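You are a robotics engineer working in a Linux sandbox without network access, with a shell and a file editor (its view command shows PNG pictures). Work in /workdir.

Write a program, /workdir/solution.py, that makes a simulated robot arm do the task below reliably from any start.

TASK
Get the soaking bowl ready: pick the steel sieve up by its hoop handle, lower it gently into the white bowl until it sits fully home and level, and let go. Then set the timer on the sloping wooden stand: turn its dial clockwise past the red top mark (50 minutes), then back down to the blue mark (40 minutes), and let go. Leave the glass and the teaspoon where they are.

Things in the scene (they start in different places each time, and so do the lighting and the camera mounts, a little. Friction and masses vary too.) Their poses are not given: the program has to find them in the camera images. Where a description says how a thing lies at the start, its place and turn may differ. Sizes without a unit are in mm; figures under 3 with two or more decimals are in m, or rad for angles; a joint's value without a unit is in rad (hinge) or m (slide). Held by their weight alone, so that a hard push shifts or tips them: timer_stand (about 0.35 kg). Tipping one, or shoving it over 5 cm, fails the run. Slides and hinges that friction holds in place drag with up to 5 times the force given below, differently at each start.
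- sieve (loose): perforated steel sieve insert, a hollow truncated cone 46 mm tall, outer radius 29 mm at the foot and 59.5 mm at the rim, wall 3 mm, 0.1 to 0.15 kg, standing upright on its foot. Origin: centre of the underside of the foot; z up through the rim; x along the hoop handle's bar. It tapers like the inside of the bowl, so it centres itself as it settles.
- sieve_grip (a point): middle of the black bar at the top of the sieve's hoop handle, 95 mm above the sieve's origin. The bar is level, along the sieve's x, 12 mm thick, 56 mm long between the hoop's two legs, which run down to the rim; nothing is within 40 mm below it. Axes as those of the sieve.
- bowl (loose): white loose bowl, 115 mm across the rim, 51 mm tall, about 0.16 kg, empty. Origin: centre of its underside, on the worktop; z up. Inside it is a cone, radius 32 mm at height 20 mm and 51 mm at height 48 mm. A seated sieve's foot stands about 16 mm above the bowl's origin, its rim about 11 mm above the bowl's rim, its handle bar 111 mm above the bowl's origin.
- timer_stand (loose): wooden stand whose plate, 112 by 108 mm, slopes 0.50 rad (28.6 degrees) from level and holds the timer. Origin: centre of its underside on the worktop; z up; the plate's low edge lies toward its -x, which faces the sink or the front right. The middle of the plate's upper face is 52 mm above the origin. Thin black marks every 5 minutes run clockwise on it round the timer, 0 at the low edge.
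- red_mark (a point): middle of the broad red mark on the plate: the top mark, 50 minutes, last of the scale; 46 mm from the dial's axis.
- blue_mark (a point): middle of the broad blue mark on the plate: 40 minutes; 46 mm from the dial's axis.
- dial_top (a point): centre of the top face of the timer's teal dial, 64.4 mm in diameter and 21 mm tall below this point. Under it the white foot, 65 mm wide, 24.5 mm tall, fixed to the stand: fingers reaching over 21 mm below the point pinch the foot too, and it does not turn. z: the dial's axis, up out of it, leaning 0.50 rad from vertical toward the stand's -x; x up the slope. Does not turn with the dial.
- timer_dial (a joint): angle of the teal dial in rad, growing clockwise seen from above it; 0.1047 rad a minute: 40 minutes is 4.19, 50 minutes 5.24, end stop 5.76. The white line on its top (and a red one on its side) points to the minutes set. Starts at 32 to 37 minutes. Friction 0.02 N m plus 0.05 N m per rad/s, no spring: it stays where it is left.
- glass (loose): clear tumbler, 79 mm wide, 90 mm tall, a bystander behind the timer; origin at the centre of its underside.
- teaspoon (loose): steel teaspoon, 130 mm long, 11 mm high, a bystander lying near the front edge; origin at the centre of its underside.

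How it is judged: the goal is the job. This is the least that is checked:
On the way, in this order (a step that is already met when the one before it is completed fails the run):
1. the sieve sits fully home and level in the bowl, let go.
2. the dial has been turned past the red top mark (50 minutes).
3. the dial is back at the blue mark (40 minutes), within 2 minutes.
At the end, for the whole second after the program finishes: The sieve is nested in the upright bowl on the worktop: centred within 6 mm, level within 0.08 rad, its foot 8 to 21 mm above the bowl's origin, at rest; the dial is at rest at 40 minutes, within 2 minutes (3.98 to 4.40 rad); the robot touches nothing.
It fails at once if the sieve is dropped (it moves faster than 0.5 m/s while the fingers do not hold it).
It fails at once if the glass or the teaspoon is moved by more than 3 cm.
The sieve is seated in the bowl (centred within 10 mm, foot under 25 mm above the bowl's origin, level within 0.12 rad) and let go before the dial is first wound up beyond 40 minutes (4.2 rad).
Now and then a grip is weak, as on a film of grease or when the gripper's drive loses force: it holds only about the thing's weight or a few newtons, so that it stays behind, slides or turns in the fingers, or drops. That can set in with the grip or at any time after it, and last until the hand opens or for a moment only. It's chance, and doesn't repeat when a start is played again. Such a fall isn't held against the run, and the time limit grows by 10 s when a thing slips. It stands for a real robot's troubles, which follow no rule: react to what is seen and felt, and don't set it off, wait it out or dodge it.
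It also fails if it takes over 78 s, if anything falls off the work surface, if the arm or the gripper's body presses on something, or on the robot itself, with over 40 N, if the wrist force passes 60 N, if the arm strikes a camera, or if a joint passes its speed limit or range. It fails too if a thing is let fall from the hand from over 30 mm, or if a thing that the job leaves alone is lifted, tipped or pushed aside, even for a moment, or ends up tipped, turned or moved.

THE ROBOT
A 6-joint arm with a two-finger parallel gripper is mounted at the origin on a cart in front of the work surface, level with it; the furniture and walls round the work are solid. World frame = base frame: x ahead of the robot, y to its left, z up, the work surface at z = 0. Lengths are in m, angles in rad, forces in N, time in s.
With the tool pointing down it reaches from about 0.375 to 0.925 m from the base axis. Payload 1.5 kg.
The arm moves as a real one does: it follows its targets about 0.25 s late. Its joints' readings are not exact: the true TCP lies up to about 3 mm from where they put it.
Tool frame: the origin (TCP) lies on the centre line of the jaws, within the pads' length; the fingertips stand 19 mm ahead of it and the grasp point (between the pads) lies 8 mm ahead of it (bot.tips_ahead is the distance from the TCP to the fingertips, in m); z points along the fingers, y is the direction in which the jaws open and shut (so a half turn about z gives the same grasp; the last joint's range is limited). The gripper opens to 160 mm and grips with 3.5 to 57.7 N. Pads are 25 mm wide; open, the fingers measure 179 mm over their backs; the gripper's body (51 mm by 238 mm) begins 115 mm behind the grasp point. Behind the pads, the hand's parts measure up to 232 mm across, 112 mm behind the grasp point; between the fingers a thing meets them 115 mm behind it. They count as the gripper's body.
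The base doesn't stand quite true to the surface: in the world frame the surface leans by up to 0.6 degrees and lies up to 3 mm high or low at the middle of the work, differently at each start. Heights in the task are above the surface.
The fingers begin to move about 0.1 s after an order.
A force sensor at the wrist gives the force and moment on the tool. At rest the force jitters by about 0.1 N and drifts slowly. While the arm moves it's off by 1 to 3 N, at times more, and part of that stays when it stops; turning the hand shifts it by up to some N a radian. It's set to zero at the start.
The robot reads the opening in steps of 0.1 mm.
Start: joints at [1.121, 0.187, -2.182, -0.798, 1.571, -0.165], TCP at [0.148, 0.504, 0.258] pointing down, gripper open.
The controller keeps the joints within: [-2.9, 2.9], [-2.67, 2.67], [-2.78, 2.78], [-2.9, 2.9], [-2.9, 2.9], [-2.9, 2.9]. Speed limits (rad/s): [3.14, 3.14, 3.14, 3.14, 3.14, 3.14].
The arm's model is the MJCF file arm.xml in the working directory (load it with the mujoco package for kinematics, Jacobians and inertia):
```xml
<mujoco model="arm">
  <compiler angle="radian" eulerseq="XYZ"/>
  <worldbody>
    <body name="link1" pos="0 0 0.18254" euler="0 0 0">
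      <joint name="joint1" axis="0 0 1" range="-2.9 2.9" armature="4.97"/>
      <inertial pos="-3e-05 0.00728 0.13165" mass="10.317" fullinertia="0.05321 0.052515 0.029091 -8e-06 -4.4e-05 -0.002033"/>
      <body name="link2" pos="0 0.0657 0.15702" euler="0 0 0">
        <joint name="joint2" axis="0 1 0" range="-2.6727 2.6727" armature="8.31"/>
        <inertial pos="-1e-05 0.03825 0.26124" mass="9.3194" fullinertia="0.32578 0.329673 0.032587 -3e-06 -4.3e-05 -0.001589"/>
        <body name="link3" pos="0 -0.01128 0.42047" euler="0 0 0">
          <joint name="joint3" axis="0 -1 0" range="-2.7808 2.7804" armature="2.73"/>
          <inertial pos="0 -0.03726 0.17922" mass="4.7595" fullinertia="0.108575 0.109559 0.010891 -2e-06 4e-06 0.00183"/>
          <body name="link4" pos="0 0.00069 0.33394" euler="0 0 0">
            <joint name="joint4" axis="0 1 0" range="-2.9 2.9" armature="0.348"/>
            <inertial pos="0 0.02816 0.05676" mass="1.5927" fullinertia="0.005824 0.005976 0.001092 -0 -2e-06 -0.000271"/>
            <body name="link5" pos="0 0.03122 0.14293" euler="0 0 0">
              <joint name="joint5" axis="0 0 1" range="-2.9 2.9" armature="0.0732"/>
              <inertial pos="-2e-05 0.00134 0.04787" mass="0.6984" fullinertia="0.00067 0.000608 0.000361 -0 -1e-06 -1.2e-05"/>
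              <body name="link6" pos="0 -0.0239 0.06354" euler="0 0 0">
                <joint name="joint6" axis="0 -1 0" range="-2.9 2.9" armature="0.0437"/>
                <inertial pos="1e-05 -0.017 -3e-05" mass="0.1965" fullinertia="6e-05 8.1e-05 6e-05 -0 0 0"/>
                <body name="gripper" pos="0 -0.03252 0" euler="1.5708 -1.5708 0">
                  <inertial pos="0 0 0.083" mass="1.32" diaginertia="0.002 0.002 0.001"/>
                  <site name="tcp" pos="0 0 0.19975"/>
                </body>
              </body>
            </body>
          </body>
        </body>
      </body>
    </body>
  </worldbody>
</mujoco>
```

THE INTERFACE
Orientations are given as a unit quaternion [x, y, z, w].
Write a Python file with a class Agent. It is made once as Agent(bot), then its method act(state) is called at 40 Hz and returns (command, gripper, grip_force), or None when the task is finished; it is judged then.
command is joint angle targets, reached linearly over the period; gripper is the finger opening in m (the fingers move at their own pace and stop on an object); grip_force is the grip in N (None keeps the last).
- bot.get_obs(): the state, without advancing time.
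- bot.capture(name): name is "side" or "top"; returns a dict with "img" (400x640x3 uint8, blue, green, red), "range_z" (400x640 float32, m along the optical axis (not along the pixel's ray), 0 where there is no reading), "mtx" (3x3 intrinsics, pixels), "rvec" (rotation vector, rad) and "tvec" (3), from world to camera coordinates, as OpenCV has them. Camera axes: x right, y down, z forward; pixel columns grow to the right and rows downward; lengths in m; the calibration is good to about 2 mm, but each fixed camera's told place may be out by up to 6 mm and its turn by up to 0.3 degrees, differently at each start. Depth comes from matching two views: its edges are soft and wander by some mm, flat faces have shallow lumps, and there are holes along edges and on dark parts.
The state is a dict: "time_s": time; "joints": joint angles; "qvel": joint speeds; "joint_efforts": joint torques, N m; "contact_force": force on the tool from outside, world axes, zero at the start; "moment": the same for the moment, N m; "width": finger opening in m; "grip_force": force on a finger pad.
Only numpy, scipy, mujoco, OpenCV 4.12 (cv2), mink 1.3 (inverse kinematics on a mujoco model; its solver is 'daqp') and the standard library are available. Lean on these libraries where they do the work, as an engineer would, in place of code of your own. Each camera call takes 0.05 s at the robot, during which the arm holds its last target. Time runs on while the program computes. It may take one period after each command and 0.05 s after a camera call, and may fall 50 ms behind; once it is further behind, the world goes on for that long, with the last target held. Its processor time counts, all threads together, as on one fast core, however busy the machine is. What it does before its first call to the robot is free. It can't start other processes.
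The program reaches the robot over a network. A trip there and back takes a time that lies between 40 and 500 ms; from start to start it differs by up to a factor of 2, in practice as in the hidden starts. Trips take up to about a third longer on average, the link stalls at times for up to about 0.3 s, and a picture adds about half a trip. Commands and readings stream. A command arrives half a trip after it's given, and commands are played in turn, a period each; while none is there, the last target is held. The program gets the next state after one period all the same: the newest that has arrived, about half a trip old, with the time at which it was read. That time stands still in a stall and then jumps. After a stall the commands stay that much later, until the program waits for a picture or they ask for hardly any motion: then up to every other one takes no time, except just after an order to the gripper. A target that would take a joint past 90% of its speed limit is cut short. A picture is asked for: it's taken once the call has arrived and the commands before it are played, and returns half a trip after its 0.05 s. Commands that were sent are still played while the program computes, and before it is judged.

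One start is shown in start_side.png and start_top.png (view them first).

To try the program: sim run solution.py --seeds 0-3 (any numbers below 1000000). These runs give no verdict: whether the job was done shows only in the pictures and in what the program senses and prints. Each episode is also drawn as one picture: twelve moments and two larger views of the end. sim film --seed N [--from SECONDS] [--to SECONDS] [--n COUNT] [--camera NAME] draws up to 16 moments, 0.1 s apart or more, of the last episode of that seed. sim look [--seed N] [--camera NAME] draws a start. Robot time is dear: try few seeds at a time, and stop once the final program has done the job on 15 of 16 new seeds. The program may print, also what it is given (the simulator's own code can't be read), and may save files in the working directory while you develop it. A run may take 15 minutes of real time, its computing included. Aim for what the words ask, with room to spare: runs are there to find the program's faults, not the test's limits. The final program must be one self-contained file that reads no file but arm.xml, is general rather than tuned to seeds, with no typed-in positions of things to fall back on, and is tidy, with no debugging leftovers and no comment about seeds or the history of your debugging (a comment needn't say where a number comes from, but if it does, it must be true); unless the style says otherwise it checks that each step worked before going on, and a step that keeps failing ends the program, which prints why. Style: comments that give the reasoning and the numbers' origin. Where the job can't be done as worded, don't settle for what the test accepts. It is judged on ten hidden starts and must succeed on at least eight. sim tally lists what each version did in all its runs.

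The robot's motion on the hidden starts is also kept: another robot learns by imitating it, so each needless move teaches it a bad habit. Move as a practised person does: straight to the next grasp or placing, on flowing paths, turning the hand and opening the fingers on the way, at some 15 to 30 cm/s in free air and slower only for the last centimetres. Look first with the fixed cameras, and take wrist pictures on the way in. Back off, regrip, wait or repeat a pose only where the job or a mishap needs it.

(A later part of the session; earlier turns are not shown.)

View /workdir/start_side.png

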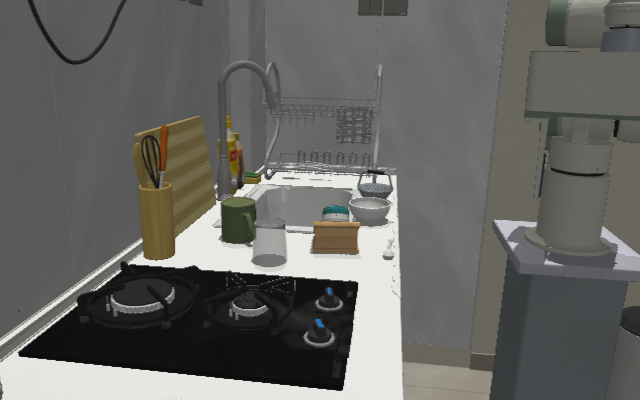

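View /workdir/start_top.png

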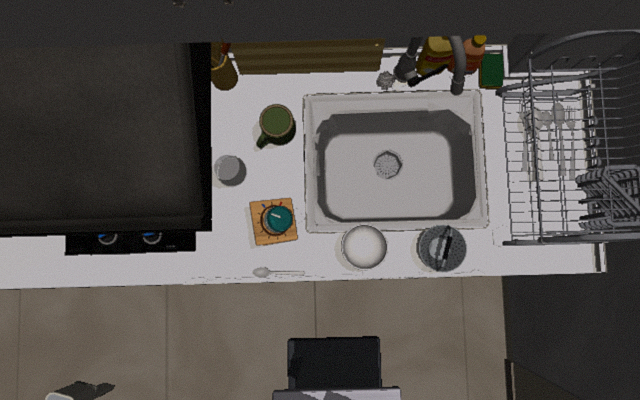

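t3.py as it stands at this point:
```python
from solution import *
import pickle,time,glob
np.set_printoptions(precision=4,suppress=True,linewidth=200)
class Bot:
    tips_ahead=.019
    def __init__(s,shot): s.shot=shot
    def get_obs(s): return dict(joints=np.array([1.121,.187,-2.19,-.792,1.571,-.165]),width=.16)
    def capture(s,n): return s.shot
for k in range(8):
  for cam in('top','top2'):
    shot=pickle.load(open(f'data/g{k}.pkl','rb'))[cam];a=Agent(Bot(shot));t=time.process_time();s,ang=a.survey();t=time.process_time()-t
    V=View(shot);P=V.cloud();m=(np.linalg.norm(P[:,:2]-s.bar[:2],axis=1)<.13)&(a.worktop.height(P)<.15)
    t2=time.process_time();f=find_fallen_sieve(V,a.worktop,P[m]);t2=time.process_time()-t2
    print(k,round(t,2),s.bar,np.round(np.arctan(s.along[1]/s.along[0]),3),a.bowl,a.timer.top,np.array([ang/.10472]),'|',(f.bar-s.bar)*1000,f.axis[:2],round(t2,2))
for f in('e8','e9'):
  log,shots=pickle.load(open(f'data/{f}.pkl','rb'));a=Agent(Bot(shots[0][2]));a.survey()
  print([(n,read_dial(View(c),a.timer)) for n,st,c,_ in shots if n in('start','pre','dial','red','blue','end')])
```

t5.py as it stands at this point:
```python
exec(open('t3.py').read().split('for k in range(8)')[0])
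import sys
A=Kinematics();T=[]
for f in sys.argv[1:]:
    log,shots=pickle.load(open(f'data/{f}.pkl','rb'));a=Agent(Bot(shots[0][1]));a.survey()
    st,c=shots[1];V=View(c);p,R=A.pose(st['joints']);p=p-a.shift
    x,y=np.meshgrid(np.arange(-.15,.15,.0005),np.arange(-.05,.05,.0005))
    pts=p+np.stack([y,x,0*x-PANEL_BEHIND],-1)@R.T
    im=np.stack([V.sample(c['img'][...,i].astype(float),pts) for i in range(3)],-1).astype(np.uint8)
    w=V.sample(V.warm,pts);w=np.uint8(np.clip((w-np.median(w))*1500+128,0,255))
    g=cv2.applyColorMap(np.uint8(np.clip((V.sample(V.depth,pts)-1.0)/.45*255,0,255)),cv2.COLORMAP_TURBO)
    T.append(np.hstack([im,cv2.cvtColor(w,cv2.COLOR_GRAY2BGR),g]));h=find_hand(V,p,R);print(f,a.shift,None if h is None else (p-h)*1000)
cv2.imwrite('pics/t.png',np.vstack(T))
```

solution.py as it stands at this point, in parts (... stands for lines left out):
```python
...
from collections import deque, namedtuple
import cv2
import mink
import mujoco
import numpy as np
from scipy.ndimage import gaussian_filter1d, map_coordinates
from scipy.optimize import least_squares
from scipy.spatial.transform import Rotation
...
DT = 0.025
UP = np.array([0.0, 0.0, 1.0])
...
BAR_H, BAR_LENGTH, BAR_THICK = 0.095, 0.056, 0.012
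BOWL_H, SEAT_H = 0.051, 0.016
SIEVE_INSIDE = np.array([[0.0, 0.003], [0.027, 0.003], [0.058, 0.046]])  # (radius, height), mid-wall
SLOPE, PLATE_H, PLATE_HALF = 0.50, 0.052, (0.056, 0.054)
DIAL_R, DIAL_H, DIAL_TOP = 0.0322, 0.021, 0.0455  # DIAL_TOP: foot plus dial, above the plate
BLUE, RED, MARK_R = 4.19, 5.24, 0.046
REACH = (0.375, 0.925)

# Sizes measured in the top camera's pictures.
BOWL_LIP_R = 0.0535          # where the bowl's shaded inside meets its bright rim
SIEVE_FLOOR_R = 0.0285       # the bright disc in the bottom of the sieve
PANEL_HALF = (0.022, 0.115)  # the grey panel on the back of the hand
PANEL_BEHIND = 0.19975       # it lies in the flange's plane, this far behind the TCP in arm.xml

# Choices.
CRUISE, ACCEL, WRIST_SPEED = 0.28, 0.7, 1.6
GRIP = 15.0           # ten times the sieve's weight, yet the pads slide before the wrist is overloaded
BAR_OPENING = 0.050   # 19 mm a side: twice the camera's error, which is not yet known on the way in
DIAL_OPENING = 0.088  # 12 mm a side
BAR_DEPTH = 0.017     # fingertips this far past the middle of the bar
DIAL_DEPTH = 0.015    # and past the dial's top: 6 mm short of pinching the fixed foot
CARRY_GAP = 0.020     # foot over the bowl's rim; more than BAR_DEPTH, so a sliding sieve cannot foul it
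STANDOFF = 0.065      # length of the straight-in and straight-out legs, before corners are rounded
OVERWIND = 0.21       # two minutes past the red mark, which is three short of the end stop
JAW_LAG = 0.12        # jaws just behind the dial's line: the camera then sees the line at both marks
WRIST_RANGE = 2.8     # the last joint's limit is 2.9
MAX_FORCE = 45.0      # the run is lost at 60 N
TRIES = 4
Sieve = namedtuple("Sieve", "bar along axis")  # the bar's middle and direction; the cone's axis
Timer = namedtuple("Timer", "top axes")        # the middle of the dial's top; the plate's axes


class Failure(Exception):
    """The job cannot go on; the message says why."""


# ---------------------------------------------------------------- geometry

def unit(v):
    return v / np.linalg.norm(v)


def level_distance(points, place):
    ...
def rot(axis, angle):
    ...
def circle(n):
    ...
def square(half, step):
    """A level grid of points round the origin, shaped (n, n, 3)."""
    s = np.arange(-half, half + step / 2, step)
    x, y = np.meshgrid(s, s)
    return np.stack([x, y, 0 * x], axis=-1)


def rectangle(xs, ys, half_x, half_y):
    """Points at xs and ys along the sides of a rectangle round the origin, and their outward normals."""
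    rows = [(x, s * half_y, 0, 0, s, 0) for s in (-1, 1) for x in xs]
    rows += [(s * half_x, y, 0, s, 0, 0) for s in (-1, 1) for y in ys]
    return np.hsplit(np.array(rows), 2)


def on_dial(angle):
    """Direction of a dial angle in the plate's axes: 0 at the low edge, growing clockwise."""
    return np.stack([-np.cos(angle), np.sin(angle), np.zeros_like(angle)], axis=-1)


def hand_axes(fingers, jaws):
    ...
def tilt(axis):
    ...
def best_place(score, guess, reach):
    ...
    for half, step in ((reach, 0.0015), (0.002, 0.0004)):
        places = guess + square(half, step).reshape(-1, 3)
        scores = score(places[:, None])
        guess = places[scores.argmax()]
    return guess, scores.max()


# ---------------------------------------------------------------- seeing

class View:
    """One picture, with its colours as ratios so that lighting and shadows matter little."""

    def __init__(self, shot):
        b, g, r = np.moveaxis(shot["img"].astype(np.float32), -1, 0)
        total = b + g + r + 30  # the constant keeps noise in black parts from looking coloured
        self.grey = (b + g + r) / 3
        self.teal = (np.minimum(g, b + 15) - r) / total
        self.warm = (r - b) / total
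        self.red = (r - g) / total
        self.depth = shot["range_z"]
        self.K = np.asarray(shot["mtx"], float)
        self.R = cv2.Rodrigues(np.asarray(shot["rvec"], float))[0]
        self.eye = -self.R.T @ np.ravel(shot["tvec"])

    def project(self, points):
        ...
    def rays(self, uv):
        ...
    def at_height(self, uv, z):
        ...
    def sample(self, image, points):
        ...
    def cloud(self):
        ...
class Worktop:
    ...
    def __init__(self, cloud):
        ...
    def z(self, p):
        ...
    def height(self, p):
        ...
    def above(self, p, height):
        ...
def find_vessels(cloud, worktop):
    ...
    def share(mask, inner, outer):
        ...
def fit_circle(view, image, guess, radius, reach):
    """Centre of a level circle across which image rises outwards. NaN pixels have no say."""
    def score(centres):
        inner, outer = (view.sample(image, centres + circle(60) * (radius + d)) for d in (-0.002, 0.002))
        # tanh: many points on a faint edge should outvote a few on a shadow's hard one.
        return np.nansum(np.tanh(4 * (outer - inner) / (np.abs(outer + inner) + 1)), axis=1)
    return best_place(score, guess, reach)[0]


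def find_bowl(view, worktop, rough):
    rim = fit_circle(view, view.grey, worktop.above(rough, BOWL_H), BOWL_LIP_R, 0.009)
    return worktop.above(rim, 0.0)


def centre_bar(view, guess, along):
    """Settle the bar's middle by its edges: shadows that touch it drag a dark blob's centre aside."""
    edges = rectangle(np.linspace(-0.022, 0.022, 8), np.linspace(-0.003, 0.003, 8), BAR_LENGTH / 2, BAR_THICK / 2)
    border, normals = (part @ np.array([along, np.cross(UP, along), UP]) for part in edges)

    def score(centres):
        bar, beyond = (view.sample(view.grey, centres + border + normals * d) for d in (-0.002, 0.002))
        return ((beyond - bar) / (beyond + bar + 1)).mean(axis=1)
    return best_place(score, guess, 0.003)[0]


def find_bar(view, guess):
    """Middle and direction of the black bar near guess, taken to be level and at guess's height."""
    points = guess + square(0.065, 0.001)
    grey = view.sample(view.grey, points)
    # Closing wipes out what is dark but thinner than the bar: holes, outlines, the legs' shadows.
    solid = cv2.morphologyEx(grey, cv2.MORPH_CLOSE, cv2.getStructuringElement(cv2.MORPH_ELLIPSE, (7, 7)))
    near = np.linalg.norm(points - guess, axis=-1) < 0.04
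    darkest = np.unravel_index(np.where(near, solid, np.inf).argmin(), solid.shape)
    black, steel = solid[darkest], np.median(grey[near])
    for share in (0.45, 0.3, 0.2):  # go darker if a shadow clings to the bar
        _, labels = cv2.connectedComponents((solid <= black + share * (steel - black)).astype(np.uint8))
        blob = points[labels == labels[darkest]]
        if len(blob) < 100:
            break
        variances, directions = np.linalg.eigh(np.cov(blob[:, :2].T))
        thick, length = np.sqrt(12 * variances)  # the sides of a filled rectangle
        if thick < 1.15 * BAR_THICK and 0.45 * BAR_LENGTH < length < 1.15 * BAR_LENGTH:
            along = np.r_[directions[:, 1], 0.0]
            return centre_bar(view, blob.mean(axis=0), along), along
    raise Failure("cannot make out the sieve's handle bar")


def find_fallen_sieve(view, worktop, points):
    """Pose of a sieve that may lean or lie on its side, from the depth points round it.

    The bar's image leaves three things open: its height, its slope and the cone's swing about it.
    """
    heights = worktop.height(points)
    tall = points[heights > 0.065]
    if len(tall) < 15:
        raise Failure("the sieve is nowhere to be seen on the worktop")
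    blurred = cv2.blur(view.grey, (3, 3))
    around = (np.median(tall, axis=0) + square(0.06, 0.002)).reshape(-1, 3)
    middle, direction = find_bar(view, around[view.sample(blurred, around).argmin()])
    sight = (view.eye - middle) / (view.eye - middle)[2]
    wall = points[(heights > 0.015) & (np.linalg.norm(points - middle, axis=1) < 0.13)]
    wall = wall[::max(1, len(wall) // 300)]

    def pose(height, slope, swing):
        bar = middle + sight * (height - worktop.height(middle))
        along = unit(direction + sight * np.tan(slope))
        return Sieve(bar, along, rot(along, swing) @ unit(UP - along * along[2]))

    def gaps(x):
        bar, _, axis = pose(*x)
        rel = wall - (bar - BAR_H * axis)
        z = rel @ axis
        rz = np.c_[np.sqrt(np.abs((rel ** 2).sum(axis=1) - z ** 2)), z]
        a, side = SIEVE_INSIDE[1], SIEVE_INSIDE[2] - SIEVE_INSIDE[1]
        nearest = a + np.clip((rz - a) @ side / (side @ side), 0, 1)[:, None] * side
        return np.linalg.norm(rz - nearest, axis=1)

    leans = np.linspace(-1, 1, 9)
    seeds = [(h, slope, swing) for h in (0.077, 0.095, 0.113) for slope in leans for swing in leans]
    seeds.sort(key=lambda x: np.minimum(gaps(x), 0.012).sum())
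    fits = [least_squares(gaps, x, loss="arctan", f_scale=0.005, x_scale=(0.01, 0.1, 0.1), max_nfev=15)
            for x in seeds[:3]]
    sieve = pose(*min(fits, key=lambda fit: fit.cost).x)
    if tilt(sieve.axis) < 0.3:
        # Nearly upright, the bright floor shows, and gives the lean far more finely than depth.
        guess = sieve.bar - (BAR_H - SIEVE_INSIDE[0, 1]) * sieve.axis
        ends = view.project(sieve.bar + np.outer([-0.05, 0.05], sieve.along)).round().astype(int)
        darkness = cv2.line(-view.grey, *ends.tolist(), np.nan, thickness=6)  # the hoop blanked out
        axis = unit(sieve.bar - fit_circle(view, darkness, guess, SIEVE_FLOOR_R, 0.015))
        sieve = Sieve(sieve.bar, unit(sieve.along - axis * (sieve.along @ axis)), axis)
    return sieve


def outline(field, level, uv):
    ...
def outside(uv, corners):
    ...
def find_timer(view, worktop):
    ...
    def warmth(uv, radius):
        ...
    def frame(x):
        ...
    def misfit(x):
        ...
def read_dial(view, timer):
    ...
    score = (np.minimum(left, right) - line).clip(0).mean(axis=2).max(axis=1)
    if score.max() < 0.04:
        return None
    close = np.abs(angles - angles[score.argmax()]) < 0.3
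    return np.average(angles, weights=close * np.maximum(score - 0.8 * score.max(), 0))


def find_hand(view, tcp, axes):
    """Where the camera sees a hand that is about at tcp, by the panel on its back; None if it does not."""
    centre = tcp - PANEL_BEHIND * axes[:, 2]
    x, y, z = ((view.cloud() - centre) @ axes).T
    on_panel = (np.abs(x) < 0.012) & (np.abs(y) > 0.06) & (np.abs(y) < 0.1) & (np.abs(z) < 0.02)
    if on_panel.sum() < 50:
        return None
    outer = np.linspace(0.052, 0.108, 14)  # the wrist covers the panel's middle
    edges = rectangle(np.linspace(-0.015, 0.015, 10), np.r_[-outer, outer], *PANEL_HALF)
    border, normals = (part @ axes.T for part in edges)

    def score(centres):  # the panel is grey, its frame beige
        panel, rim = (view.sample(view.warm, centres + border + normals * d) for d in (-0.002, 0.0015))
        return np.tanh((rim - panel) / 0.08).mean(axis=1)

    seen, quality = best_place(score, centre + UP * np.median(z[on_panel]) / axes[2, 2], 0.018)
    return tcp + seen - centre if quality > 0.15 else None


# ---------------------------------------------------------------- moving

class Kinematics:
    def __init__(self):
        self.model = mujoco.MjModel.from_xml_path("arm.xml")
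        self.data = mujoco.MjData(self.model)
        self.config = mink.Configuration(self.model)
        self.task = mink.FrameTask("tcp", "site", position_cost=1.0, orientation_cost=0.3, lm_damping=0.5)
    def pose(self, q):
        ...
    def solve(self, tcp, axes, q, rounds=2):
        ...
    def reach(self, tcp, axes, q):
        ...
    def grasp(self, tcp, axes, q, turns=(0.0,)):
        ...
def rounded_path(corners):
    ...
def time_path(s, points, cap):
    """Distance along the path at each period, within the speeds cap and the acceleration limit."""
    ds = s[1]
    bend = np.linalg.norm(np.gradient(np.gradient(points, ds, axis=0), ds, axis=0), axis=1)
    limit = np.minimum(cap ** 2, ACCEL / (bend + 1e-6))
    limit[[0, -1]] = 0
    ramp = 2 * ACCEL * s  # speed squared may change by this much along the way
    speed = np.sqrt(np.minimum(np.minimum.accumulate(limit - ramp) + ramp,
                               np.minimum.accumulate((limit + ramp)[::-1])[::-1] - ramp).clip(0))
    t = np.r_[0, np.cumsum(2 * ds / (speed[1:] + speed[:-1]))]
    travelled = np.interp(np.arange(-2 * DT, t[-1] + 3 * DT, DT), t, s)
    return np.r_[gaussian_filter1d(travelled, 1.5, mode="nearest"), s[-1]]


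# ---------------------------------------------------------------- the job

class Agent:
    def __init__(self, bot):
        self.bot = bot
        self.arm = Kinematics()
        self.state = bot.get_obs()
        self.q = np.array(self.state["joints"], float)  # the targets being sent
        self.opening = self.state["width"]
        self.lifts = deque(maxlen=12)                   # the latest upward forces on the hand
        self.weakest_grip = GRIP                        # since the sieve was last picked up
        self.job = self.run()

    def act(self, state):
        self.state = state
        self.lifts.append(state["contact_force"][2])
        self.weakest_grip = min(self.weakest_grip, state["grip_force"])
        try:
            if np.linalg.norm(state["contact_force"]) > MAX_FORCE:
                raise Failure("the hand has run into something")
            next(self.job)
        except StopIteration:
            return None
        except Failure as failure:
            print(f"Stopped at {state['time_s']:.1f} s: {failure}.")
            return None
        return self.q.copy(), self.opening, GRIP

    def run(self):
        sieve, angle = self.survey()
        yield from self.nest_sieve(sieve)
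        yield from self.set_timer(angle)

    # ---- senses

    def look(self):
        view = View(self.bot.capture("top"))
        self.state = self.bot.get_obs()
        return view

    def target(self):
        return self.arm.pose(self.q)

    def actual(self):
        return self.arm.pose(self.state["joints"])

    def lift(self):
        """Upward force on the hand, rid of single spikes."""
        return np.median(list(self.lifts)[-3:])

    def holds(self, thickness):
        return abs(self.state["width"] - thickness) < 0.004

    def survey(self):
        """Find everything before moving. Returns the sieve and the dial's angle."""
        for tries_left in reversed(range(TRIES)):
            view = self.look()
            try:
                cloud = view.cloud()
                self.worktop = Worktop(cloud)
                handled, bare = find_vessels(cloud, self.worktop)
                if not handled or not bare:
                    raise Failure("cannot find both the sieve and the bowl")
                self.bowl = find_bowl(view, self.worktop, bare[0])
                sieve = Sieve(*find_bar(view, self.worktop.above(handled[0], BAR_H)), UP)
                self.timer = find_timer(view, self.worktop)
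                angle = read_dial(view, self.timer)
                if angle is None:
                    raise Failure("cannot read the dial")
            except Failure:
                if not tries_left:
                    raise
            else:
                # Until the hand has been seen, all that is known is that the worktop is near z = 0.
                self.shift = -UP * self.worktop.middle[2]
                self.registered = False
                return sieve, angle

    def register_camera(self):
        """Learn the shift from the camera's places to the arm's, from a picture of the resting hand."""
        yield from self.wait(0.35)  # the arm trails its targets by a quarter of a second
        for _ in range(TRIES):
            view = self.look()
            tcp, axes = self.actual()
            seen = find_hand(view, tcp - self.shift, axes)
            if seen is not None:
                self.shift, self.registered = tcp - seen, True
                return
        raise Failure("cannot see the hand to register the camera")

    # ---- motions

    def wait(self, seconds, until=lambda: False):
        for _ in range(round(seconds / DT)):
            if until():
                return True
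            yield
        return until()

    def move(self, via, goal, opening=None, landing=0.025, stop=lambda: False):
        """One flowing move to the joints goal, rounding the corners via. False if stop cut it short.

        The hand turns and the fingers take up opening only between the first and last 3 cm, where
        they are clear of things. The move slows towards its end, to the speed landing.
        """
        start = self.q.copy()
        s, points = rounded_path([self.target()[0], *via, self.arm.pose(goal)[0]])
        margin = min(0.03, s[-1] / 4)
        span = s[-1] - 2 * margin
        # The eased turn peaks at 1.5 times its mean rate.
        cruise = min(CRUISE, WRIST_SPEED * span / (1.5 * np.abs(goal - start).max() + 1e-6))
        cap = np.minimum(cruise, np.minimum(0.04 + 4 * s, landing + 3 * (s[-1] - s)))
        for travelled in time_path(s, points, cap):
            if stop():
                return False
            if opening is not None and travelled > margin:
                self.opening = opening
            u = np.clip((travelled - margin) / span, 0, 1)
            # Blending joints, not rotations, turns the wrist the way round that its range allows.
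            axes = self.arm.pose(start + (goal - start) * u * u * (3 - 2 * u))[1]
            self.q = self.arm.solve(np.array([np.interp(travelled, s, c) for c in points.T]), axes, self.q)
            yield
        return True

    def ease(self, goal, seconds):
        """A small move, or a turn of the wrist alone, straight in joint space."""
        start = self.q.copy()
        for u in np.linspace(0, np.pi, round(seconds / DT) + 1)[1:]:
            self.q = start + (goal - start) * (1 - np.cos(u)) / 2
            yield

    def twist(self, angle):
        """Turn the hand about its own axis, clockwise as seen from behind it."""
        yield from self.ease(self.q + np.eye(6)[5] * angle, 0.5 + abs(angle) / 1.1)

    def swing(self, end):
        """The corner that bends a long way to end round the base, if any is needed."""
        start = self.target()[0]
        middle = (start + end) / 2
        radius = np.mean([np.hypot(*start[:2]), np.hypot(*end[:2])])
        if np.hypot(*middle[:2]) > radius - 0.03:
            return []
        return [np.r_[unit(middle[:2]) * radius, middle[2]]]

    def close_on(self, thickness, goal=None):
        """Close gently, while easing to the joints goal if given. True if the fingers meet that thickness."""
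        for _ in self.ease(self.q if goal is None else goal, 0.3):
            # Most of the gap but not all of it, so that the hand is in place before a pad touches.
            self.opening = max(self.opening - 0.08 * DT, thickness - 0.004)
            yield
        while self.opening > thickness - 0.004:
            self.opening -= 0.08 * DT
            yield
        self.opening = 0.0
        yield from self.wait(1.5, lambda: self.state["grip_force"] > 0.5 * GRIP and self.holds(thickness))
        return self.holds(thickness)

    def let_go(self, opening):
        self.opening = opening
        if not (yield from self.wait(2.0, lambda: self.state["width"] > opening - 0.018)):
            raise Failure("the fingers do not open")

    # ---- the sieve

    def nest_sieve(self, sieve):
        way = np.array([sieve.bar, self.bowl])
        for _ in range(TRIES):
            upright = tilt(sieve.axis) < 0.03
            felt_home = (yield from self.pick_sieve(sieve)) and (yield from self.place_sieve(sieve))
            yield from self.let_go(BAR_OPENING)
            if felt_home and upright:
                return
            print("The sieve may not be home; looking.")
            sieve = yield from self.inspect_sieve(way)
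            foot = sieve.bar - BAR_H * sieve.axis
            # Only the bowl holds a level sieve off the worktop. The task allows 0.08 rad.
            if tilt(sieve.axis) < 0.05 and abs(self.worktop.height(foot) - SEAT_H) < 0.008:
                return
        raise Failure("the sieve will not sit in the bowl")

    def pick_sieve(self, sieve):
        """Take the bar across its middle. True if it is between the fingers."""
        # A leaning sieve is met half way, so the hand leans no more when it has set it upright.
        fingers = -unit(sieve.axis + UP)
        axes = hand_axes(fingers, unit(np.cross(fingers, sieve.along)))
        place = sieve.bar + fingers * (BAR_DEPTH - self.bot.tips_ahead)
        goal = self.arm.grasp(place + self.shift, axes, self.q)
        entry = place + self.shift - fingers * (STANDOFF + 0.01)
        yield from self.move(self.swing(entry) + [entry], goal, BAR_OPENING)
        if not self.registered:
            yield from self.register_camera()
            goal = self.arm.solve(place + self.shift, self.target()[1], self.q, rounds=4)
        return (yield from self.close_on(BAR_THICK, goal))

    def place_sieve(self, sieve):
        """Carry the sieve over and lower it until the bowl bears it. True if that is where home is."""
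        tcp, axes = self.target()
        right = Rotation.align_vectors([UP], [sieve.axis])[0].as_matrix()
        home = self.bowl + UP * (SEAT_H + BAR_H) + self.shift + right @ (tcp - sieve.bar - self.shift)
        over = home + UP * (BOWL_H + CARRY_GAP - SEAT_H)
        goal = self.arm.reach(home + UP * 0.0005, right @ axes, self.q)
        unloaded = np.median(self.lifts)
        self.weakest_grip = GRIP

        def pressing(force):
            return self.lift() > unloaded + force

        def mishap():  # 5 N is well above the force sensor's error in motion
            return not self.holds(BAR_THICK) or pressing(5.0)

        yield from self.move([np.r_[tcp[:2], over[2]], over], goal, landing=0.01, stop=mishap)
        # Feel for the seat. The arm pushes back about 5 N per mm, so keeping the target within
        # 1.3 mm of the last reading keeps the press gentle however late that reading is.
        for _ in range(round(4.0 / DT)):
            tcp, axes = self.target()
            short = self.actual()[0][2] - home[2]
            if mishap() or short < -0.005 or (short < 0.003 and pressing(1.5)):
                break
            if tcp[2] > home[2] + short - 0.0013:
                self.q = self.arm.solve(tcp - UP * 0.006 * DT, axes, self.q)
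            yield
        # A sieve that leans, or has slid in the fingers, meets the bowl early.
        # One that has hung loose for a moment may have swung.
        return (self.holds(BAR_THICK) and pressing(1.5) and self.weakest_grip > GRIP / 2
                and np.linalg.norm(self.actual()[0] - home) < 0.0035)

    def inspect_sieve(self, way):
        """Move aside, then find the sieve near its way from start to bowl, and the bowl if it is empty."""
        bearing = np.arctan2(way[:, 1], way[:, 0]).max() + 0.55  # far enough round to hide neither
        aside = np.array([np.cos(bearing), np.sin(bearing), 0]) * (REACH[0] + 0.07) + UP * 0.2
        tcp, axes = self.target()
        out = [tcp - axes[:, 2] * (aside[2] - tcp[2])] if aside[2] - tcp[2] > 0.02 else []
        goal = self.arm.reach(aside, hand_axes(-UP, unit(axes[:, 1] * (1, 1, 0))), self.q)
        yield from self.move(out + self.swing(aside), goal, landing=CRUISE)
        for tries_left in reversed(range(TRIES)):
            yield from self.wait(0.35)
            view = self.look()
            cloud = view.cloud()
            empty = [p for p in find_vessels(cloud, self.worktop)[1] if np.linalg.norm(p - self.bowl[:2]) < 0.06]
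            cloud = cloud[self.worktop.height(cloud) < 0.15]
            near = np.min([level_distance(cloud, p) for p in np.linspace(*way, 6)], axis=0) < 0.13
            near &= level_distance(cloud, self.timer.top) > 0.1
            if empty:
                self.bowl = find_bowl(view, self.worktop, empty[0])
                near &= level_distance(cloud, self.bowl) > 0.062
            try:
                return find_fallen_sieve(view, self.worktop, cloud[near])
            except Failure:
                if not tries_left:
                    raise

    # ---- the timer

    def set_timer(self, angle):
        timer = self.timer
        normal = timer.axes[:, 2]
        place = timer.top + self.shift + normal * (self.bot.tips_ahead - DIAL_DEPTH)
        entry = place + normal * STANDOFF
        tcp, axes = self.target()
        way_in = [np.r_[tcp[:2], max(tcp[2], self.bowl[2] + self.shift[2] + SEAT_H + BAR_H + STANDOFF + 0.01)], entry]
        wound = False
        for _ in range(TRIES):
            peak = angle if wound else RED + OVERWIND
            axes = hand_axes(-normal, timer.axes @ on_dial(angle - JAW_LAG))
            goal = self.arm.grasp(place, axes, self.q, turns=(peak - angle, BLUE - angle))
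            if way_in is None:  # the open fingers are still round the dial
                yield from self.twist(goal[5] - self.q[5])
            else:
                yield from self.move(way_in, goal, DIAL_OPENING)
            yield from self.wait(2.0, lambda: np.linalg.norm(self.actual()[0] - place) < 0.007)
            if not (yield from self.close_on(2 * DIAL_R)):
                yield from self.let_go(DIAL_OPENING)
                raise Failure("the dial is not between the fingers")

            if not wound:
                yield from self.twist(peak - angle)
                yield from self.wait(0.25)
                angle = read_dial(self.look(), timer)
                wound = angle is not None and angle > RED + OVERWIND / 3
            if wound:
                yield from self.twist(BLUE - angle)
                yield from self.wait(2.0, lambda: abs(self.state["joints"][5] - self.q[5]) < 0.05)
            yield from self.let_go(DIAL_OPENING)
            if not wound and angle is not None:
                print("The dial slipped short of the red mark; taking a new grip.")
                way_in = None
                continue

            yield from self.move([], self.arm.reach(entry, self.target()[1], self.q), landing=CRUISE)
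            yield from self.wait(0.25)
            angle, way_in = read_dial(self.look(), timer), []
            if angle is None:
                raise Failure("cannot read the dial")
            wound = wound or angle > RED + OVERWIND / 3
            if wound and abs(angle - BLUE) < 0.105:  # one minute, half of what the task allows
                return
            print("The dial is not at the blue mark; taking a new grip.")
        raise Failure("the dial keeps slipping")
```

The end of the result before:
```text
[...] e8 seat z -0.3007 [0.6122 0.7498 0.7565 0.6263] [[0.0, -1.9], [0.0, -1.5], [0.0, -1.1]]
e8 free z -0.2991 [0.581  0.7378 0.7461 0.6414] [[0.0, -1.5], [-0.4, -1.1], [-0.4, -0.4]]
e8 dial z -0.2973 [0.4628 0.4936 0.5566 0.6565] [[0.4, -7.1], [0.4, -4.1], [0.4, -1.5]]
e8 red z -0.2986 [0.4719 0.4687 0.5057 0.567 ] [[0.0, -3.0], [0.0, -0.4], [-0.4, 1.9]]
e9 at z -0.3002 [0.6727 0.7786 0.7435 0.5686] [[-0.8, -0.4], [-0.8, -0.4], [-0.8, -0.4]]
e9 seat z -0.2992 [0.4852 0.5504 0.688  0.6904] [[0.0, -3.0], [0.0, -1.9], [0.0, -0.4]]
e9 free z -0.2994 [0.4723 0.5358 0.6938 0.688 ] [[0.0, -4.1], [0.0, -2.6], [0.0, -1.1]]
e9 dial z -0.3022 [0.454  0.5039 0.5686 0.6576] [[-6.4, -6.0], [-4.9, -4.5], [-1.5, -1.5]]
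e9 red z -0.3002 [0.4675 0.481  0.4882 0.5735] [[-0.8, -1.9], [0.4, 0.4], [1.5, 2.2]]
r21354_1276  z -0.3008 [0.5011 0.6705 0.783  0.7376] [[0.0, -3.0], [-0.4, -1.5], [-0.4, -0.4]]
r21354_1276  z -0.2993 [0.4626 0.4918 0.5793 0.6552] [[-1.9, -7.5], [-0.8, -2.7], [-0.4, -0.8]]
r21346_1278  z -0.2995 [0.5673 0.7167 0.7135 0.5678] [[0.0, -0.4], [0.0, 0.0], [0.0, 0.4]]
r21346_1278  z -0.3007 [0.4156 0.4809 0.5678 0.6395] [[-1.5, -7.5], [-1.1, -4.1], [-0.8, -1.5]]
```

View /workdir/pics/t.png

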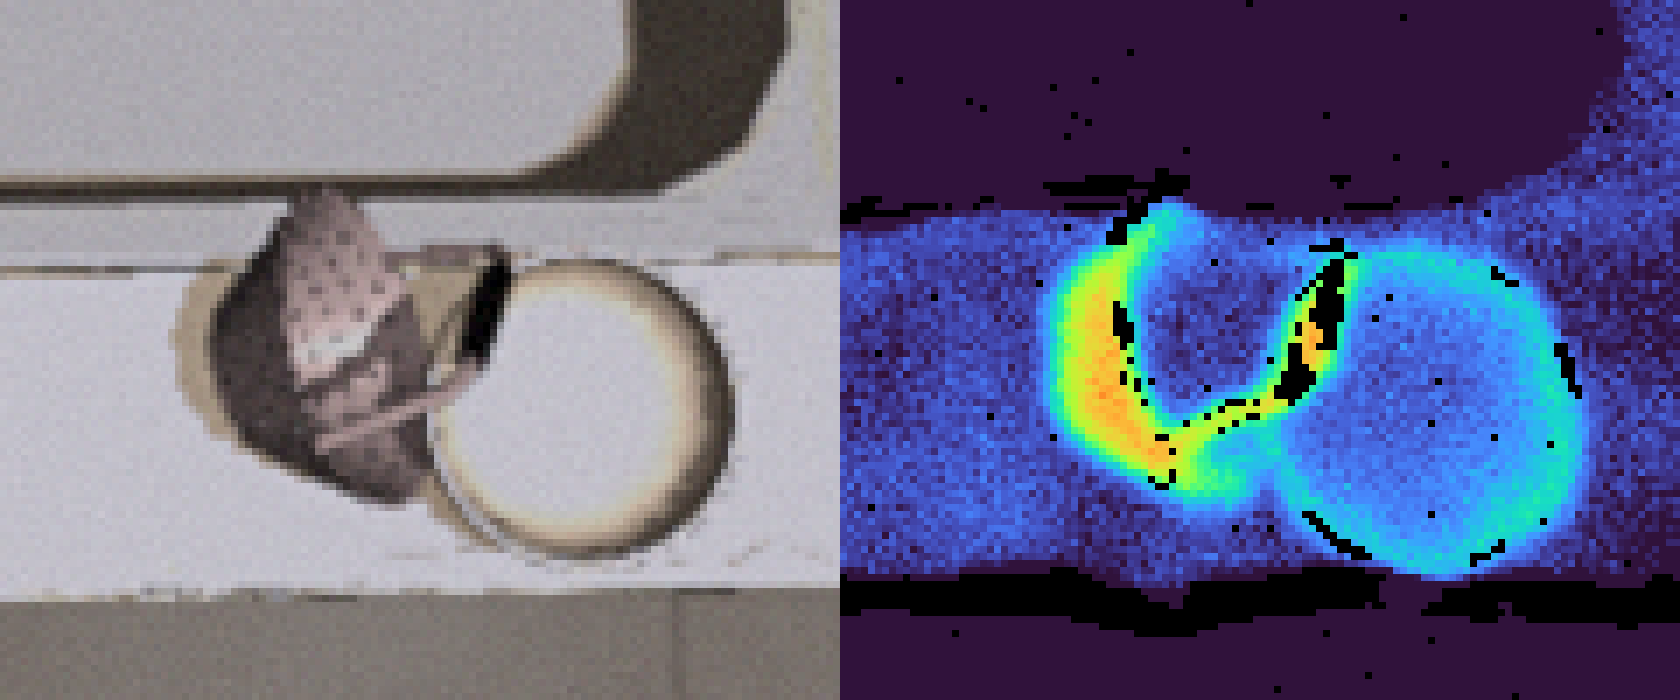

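```bash
cd /workdir; python - <<'E'
exec(open('rep.py').read())
cut("PANEL_HALF = ","\n# Choices",'''CAP_R, CAP_BEHIND = 0.029, 0.292  # outline of the wrist's green cap, on the hand's axis behind the TCP
HAND_BACK = 0.200            # the flat back of the hand lies this far behind the TCP
''')
cut("def find_hand","# ------------------------------------------------"+"---------------- moving",'''def find_hand(view, tcp, axes):
    """Where the camera sees a hand that is about at tcp; None if it does not.

    Height comes from depth on the hand's broad back. That back is as white as the worktop in
    strong light, so the place across the picture comes from the green cap on the wrist.
    """
    x, y, z = ((view.cloud() - tcp) @ axes).T
    on_back = (np.abs(x) < 0.012) & (np.abs(y) > 0.06) & (np.abs(y) < 0.1) & (np.abs(z + HAND_BACK) < 0.02)
    if on_back.sum() < 50:
        return None
    rise = (np.median(z[on_back]) + HAND_BACK) / axes[2, 2]
    ring = circle(60) @ axes.T

    def score(centres):
        cap, beyond = (view.sample(view.green, centres + ring * (CAP_R + d)) for d in (-0.002, 0.002))
        return np.tanh((cap - beyond) / 0.05).mean(axis=1)

    cap, quality = best_place(score, tcp - CAP_BEHIND * axes[:, 2] + UP * rise, 0.018)
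    return cap + CAP_BEHIND * axes[:, 2] if quality > 0.3 else None


''')
rep('''        self.red = (r - g) / total
''','''        self.red = (r - g) / total
        self.green = (1.3 * g - r - 0.3 * b) / total  # weighted so that beige and white both score low
''')
cut('''def rectangle(''','def on_dial','')
cut('''    edges = rectangle(np.linspace(-0.022''','''    def score(centres):
        bar, beyond''','''    # Each row: a point on the bar's outline, then the outward normal there.
    sides = [(x, s * BAR_THICK / 2, 0, s) for s in (-1, 1) for x in np.linspace(-0.022, 0.022, 8)]
    ends = [(s * BAR_LENGTH / 2, y, s, 0) for s in (-1, 1) for y in np.linspace(-0.003, 0.003, 8)]
    border, normals = (part @ [along, np.cross(UP, along)] for part in np.hsplit(np.array(sides + ends), 2))

''')
rep("(0.45, 0.3, 0.2):","(0.45, 0.3, 0.2, 0.1):")
cut('''    blurred = cv2.blur''','''    def pose(height''','''    # The black bar leaves a hole in the depth, so look for the darkest spot beside what stands tall.
    beside = (tall[:, None] + square(0.009, 0.003).reshape(-1, 3)).reshape(-1, 3)
    middle, direction = find_bar(view, beside[view.sample(cv2.blur(view.grey, (3, 3)), beside).argmin()])
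    sight = (view.eye - middle) / (view.eye - middle)[2]
    # Steel is darker than the worktop: this drops most of the bowl and the depth's blurred skirts.
    grey = view.sample(view.grey, points)
    wall = points[(heights > 0.012) & (grey < 0.85 * np.percentile(grey, 85)) & (level_distance(points, middle) < 0.13)]
    if len(wall) < 100:
        raise Failure("too little of the sieve is in view")
    wall = wall[::max(1, len(wall) // 300)]

''')
rep('''def find_bowl(view, worktop, rough):
    rim = fit_circle(view, view.grey, worktop.above(rough, BOWL_H), BOWL_LIP_R, 0.009)
''','''def find_bowl(view, worktop, rough, reach):
    rim = fit_circle(view, view.grey, worktop.above(rough, BOWL_H), BOWL_LIP_R, reach)
''')
rep("self.worktop, bare[0])","self.worktop, bare[0], 0.009)")
cut('''        for tries_left in reversed(range(TRIES)):
            yield from self.wait(0.35)''',"    # ---- the timer",'''        yield from self.wait(0.35)
        return self.retry(lambda view: self.find_sieve_again(view, way))

    def find_sieve_again(self, view, way):
        cloud = view.cloud()
        near = np.min([level_distance(cloud, p) for p in np.linspace(*way, 6)], axis=0) < 0.13
        near &= (level_distance(cloud, self.timer.top) > 0.1) & (self.worktop.height(cloud) < 0.15)
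        sieve = find_fallen_sieve(view, self.worktop, cloud[near])
        # The fall may have shifted the bowl. If the sieve hides it, it is under the sieve's middle.
        middle = sieve.bar - 0.06 * sieve.axis
        apart = np.linalg.norm((middle - self.bowl)[:2])
        if apart > 0.05:
            self.bowl = find_bowl(view, self.worktop, self.bowl, 0.024)
        elif apart > 0.008:
            self.bowl = self.worktop.above(middle, 0.0)
        return sieve

''')
rep('''"""Move aside, then find the sieve near its way from start to bowl, and the bowl if it is empty."""''','''"""Move aside, then find the sieve near its way from where it stood to the bowl."""''')
cut("    def survey(self)","    # ---- motions",'''    def retry(self, find):
        """What find makes of a picture; a few are taken if need be, as each has its own noise."""
        for _ in range(TRIES - 1):
            try:
                return find(self.look())
            except Failure:
                pass
        return find(self.look())

    def survey(self, view):
        """Find everything before moving. Returns the sieve and the dial's angle."""
        cloud = view.cloud()
        self.worktop = Worktop(cloud)
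        # Until the hand has been seen, all that is known of the shift is that the worktop is near z = 0.
        self.shift = -UP * self.worktop.middle[2]
        handled, bare = find_vessels(cloud, self.worktop)
        if not handled or not bare:
            raise Failure("cannot find both the sieve and the bowl")
        self.bowl = find_bowl(view, self.worktop, bare[0], 0.009)
        self.timer = find_timer(view, self.worktop)
        return Sieve(*find_bar(view, self.worktop.above(handled[0], BAR_H)), UP), self.dial_angle(view)

    def dial_angle(self, view):
        angle = read_dial(view, self.timer)
        if angle is None:
            raise Failure("cannot read the dial")
        return angle

    def register_camera(self, view):
        """Learn the shift from the camera's places to the arm's, from a picture of the resting hand."""
        tcp, axes = self.actual()
        seen = find_hand(view, tcp - self.shift, axes)
        if seen is None:
            raise Failure("cannot see the hand to register the camera")
        self.shift, self.registered = tcp - seen, True

''')
rep("self.survey()","self.retry(self.survey)")
rep('''            yield from self.register_camera()
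''','''            yield from self.wait(0.35)  # the arm trails its targets by a quarter of a second
            self.retry(self.register_camera)
''')
rep('''            angle, way_in = read_dial(self.look(), timer), []
            if angle is None:
                raise Failure("cannot read the dial")
''','''            angle, way_in = self.retry(self.dial_angle), []
''')
rep('''        self.job = self.run()
''','''        self.worktop = self.bowl = self.timer = None    # as the camera sees them
        self.shift, self.registered = None, False       # from the camera's places to the arm's
        self.job = self.run()
''')
rep("def move(self, via, goal, opening=None, landing=0.025,","def move(self, via, goal, opening=None, speed=CRUISE, landing=0.025,")
rep("cruise = min(CRUISE,","cruise = min(speed,")
rep("over], goal, landing=0.01, stop=mishap)","over], goal, speed=CARRY_SPEED, landing=0.01, stop=mishap)")
rep("GRIP = 15.0  ","CARRY_SPEED = 0.18    # slower with the sieve: if it slips out, it is then less apt to topple\nGRIP = 15.0  ")
save()
E
sed -i 's/a.survey()/a.survey(a.look())/' t3.py t5.py
cat > t7.py <<'E'
exec(open('t3.py').read().split('for k in range(8)')[0])
import sys
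T=[]
for f in sys.argv[1:]:
    f,i=f.split(':');log,shots=pickle.load(open(f'data/{f}.pkl','rb'));a=Agent(Bot(shots[0][1]));s0,_=a.survey(a.look());b0=a.bowl
    c=shots[int(i)][1];V=View(c);t=time.process_time();s=a.find_sieve_again(V,np.array([s0.bar,a.bowl]));print(f,s,tilt(s.axis),a.bowl-b0,time.process_time()-t)
    R=np.c_[s.along,np.cross(s.axis,s.along),s.axis];o=s.bar-BAR_H*s.axis
    M=np.vstack([o+circle(40)*.029@R.T,o+(circle(60)*.0595+UP*.046)@R.T,s.bar+np.linspace(-.028,.028,5)[:,None]*s.along,a.bowl+UP*.051+circle(30)*.0535])
    im=cv2.resize(c['img'],None,fx=6,fy=6,interpolation=cv2.INTER_CUBIC)
    for p in V.project(M): cv2.circle(im,tuple(((p+.5)*6).astype(int).tolist()),2,(255,0,255),-1)
    T.append(cv2.getRectSubPix(im,(600,600),tuple((V.project(s.bar)*6).tolist())))
cv2.imwrite('pics/t.png',np.hstack(T))
E
python t5.py r21561_1412 r21613_1431 r21644_1450 r21674_1469 r21340_1274 r21341_1275 r21354_1276 r21346_1278 2>&1 | tail -8; sed -i 's/PANEL_BEHIND/HAND_BACK/' t5.py;python t5.py r21561_1412 r21613_1431 r21644_1450 r21674_1469 r21340_1274 r21341_1275 r21354_1276 r21346_1278; python t3.py | cut -d'|' -f2; python t7.py r21613_1431:-1 r21613_1431:-2 r21561_1412:-1
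```

View /workdir/pics/t.png

```text
Traceback (most recent call last):
  File "/workdir/t5.py", line 8, in <module>
    pts=p+np.stack([y,x,0*x-PANEL_BEHIND],-1)@R.T
                            ^^^^^^^^^^^^
NameError: name 'PANEL_BEHIND' is not defined. Did you mean: 'CAP_BEHIND'?
r21561_1412 [0.     0.     0.0041] [ 6.     -4.5     0.8598]
r21613_1431 [0.     0.     0.0109] [ 1.1    -1.9    -3.8743]
r21644_1450 [-0.     -0.     -0.0018] [-0.8     0.4    -0.0521]
r21674_1469 [-0.     -0.     -0.0024] [ 1.1    -1.1     0.3691]
r21340_1274 [-0.     -0.     -0.0084] [-2.6    -4.1     1.6221]
r21341_1275 [0.     0.     0.0036] [ 4.9    -7.5    -1.1946]
r21354_1276 [-0.     -0.     -0.0068] [-3.4    -4.1     0.5805]
r21346_1278 [-0.     -0.     -0.0037] [ 0.4     1.5    -2.5588]
 [-0.15   -0.0857 -1.4917] [ 0.0085 -0.0039] 0.32
 [-0.2683 -0.1138 -0.3717] [ 0.0088 -0.007 ] 0.31
 [0.0599 0.1861 0.6503] [ 0.0007 -0.0068] 0.27
 [ 0.0453  0.394  -0.6903] [-0.0029 -0.0032] 0.26
 [ 0.1329  0.2882 -0.0987] [-0.0067  0.0078] 0.25
 [ 0.1052 -0.1493 -0.1465] [-0.0074  0.0056] 0.25
 [ 0.0039 -0.0083  0.3316] [0.0206 0.0046] 0.24
 [0.0505 0.6833 2.3369] [0.0103 0.0079] 0.3
 [0.2421 0.5561 1.8251] [0.0142 0.0065] 0.27
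 [ 0.3359 -0.1534  0.3642] [0.0131 0.0034] 0.27
 [ 0.0429 -0.0052 -0.2264] [-0.0069 -0.0063] 0.3
 [-0.1477  0.1921  0.1301] [-0.0021 -0.0096] 0.19
 [-0.1545 -0.3499  1.8153] [-0.007   0.0064] 0.23
 [-0.2513  0.0622  1.6715] [-0.0072  0.0112] 0.27
 [0.1091 0.0789 0.1073] [0.0096 0.0151] 0.31
 [ 0.0448 -0.0863 -0.1857] [0.0032 0.0019] 0.35
[('start', np.float64(3.4241806012557534)), ('pre', np.float64(3.4256061527362216)), ('dial', np.float64(3.4252674967475216)), ('red', None), ('blue', np.float64(4.07102453655117)), ('end', np.float64(4.0953384590886195))]
[('start', np.float64(3.7482645072738645)), ('pre', np.float64(3.7493516932284314)), ('dial', None), ('red', None), ('blue', np.float64(4.142521028259633)), ('end', np.float64(4.107171334699536))]
r21613_1431 Sieve(bar=array([ 0.5163, -0.2396,  0.0744]), along=array([-0.6903,  0.3686,  0.6225]), axis=array([ 0.1788, -0.7469,  0.6405])) 0.8756686984610941 [ 0.    -0.003 -0.   ] 0.6286191389999998
r21613_1431 Sieve(bar=array([ 0.5168, -0.241 ,  0.0693]), along=array([-0.5528,  0.3381,  0.7616]), axis=array([ 0.1784, -0.8448,  0.5045])) 1.042034847653331 [ 0.    -0.003 -0.   ] 0.6353936819999997
r21561_1412 Sieve(bar=array([ 0.4941, -0.0517,  0.1076]), along=array([-0.8246,  0.5657, -0.0041]), axis=array([-0.0114, -0.0095,  0.9999])) 0.014850518531628321 [0. 0. 0.] 0.5085391069999998
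```

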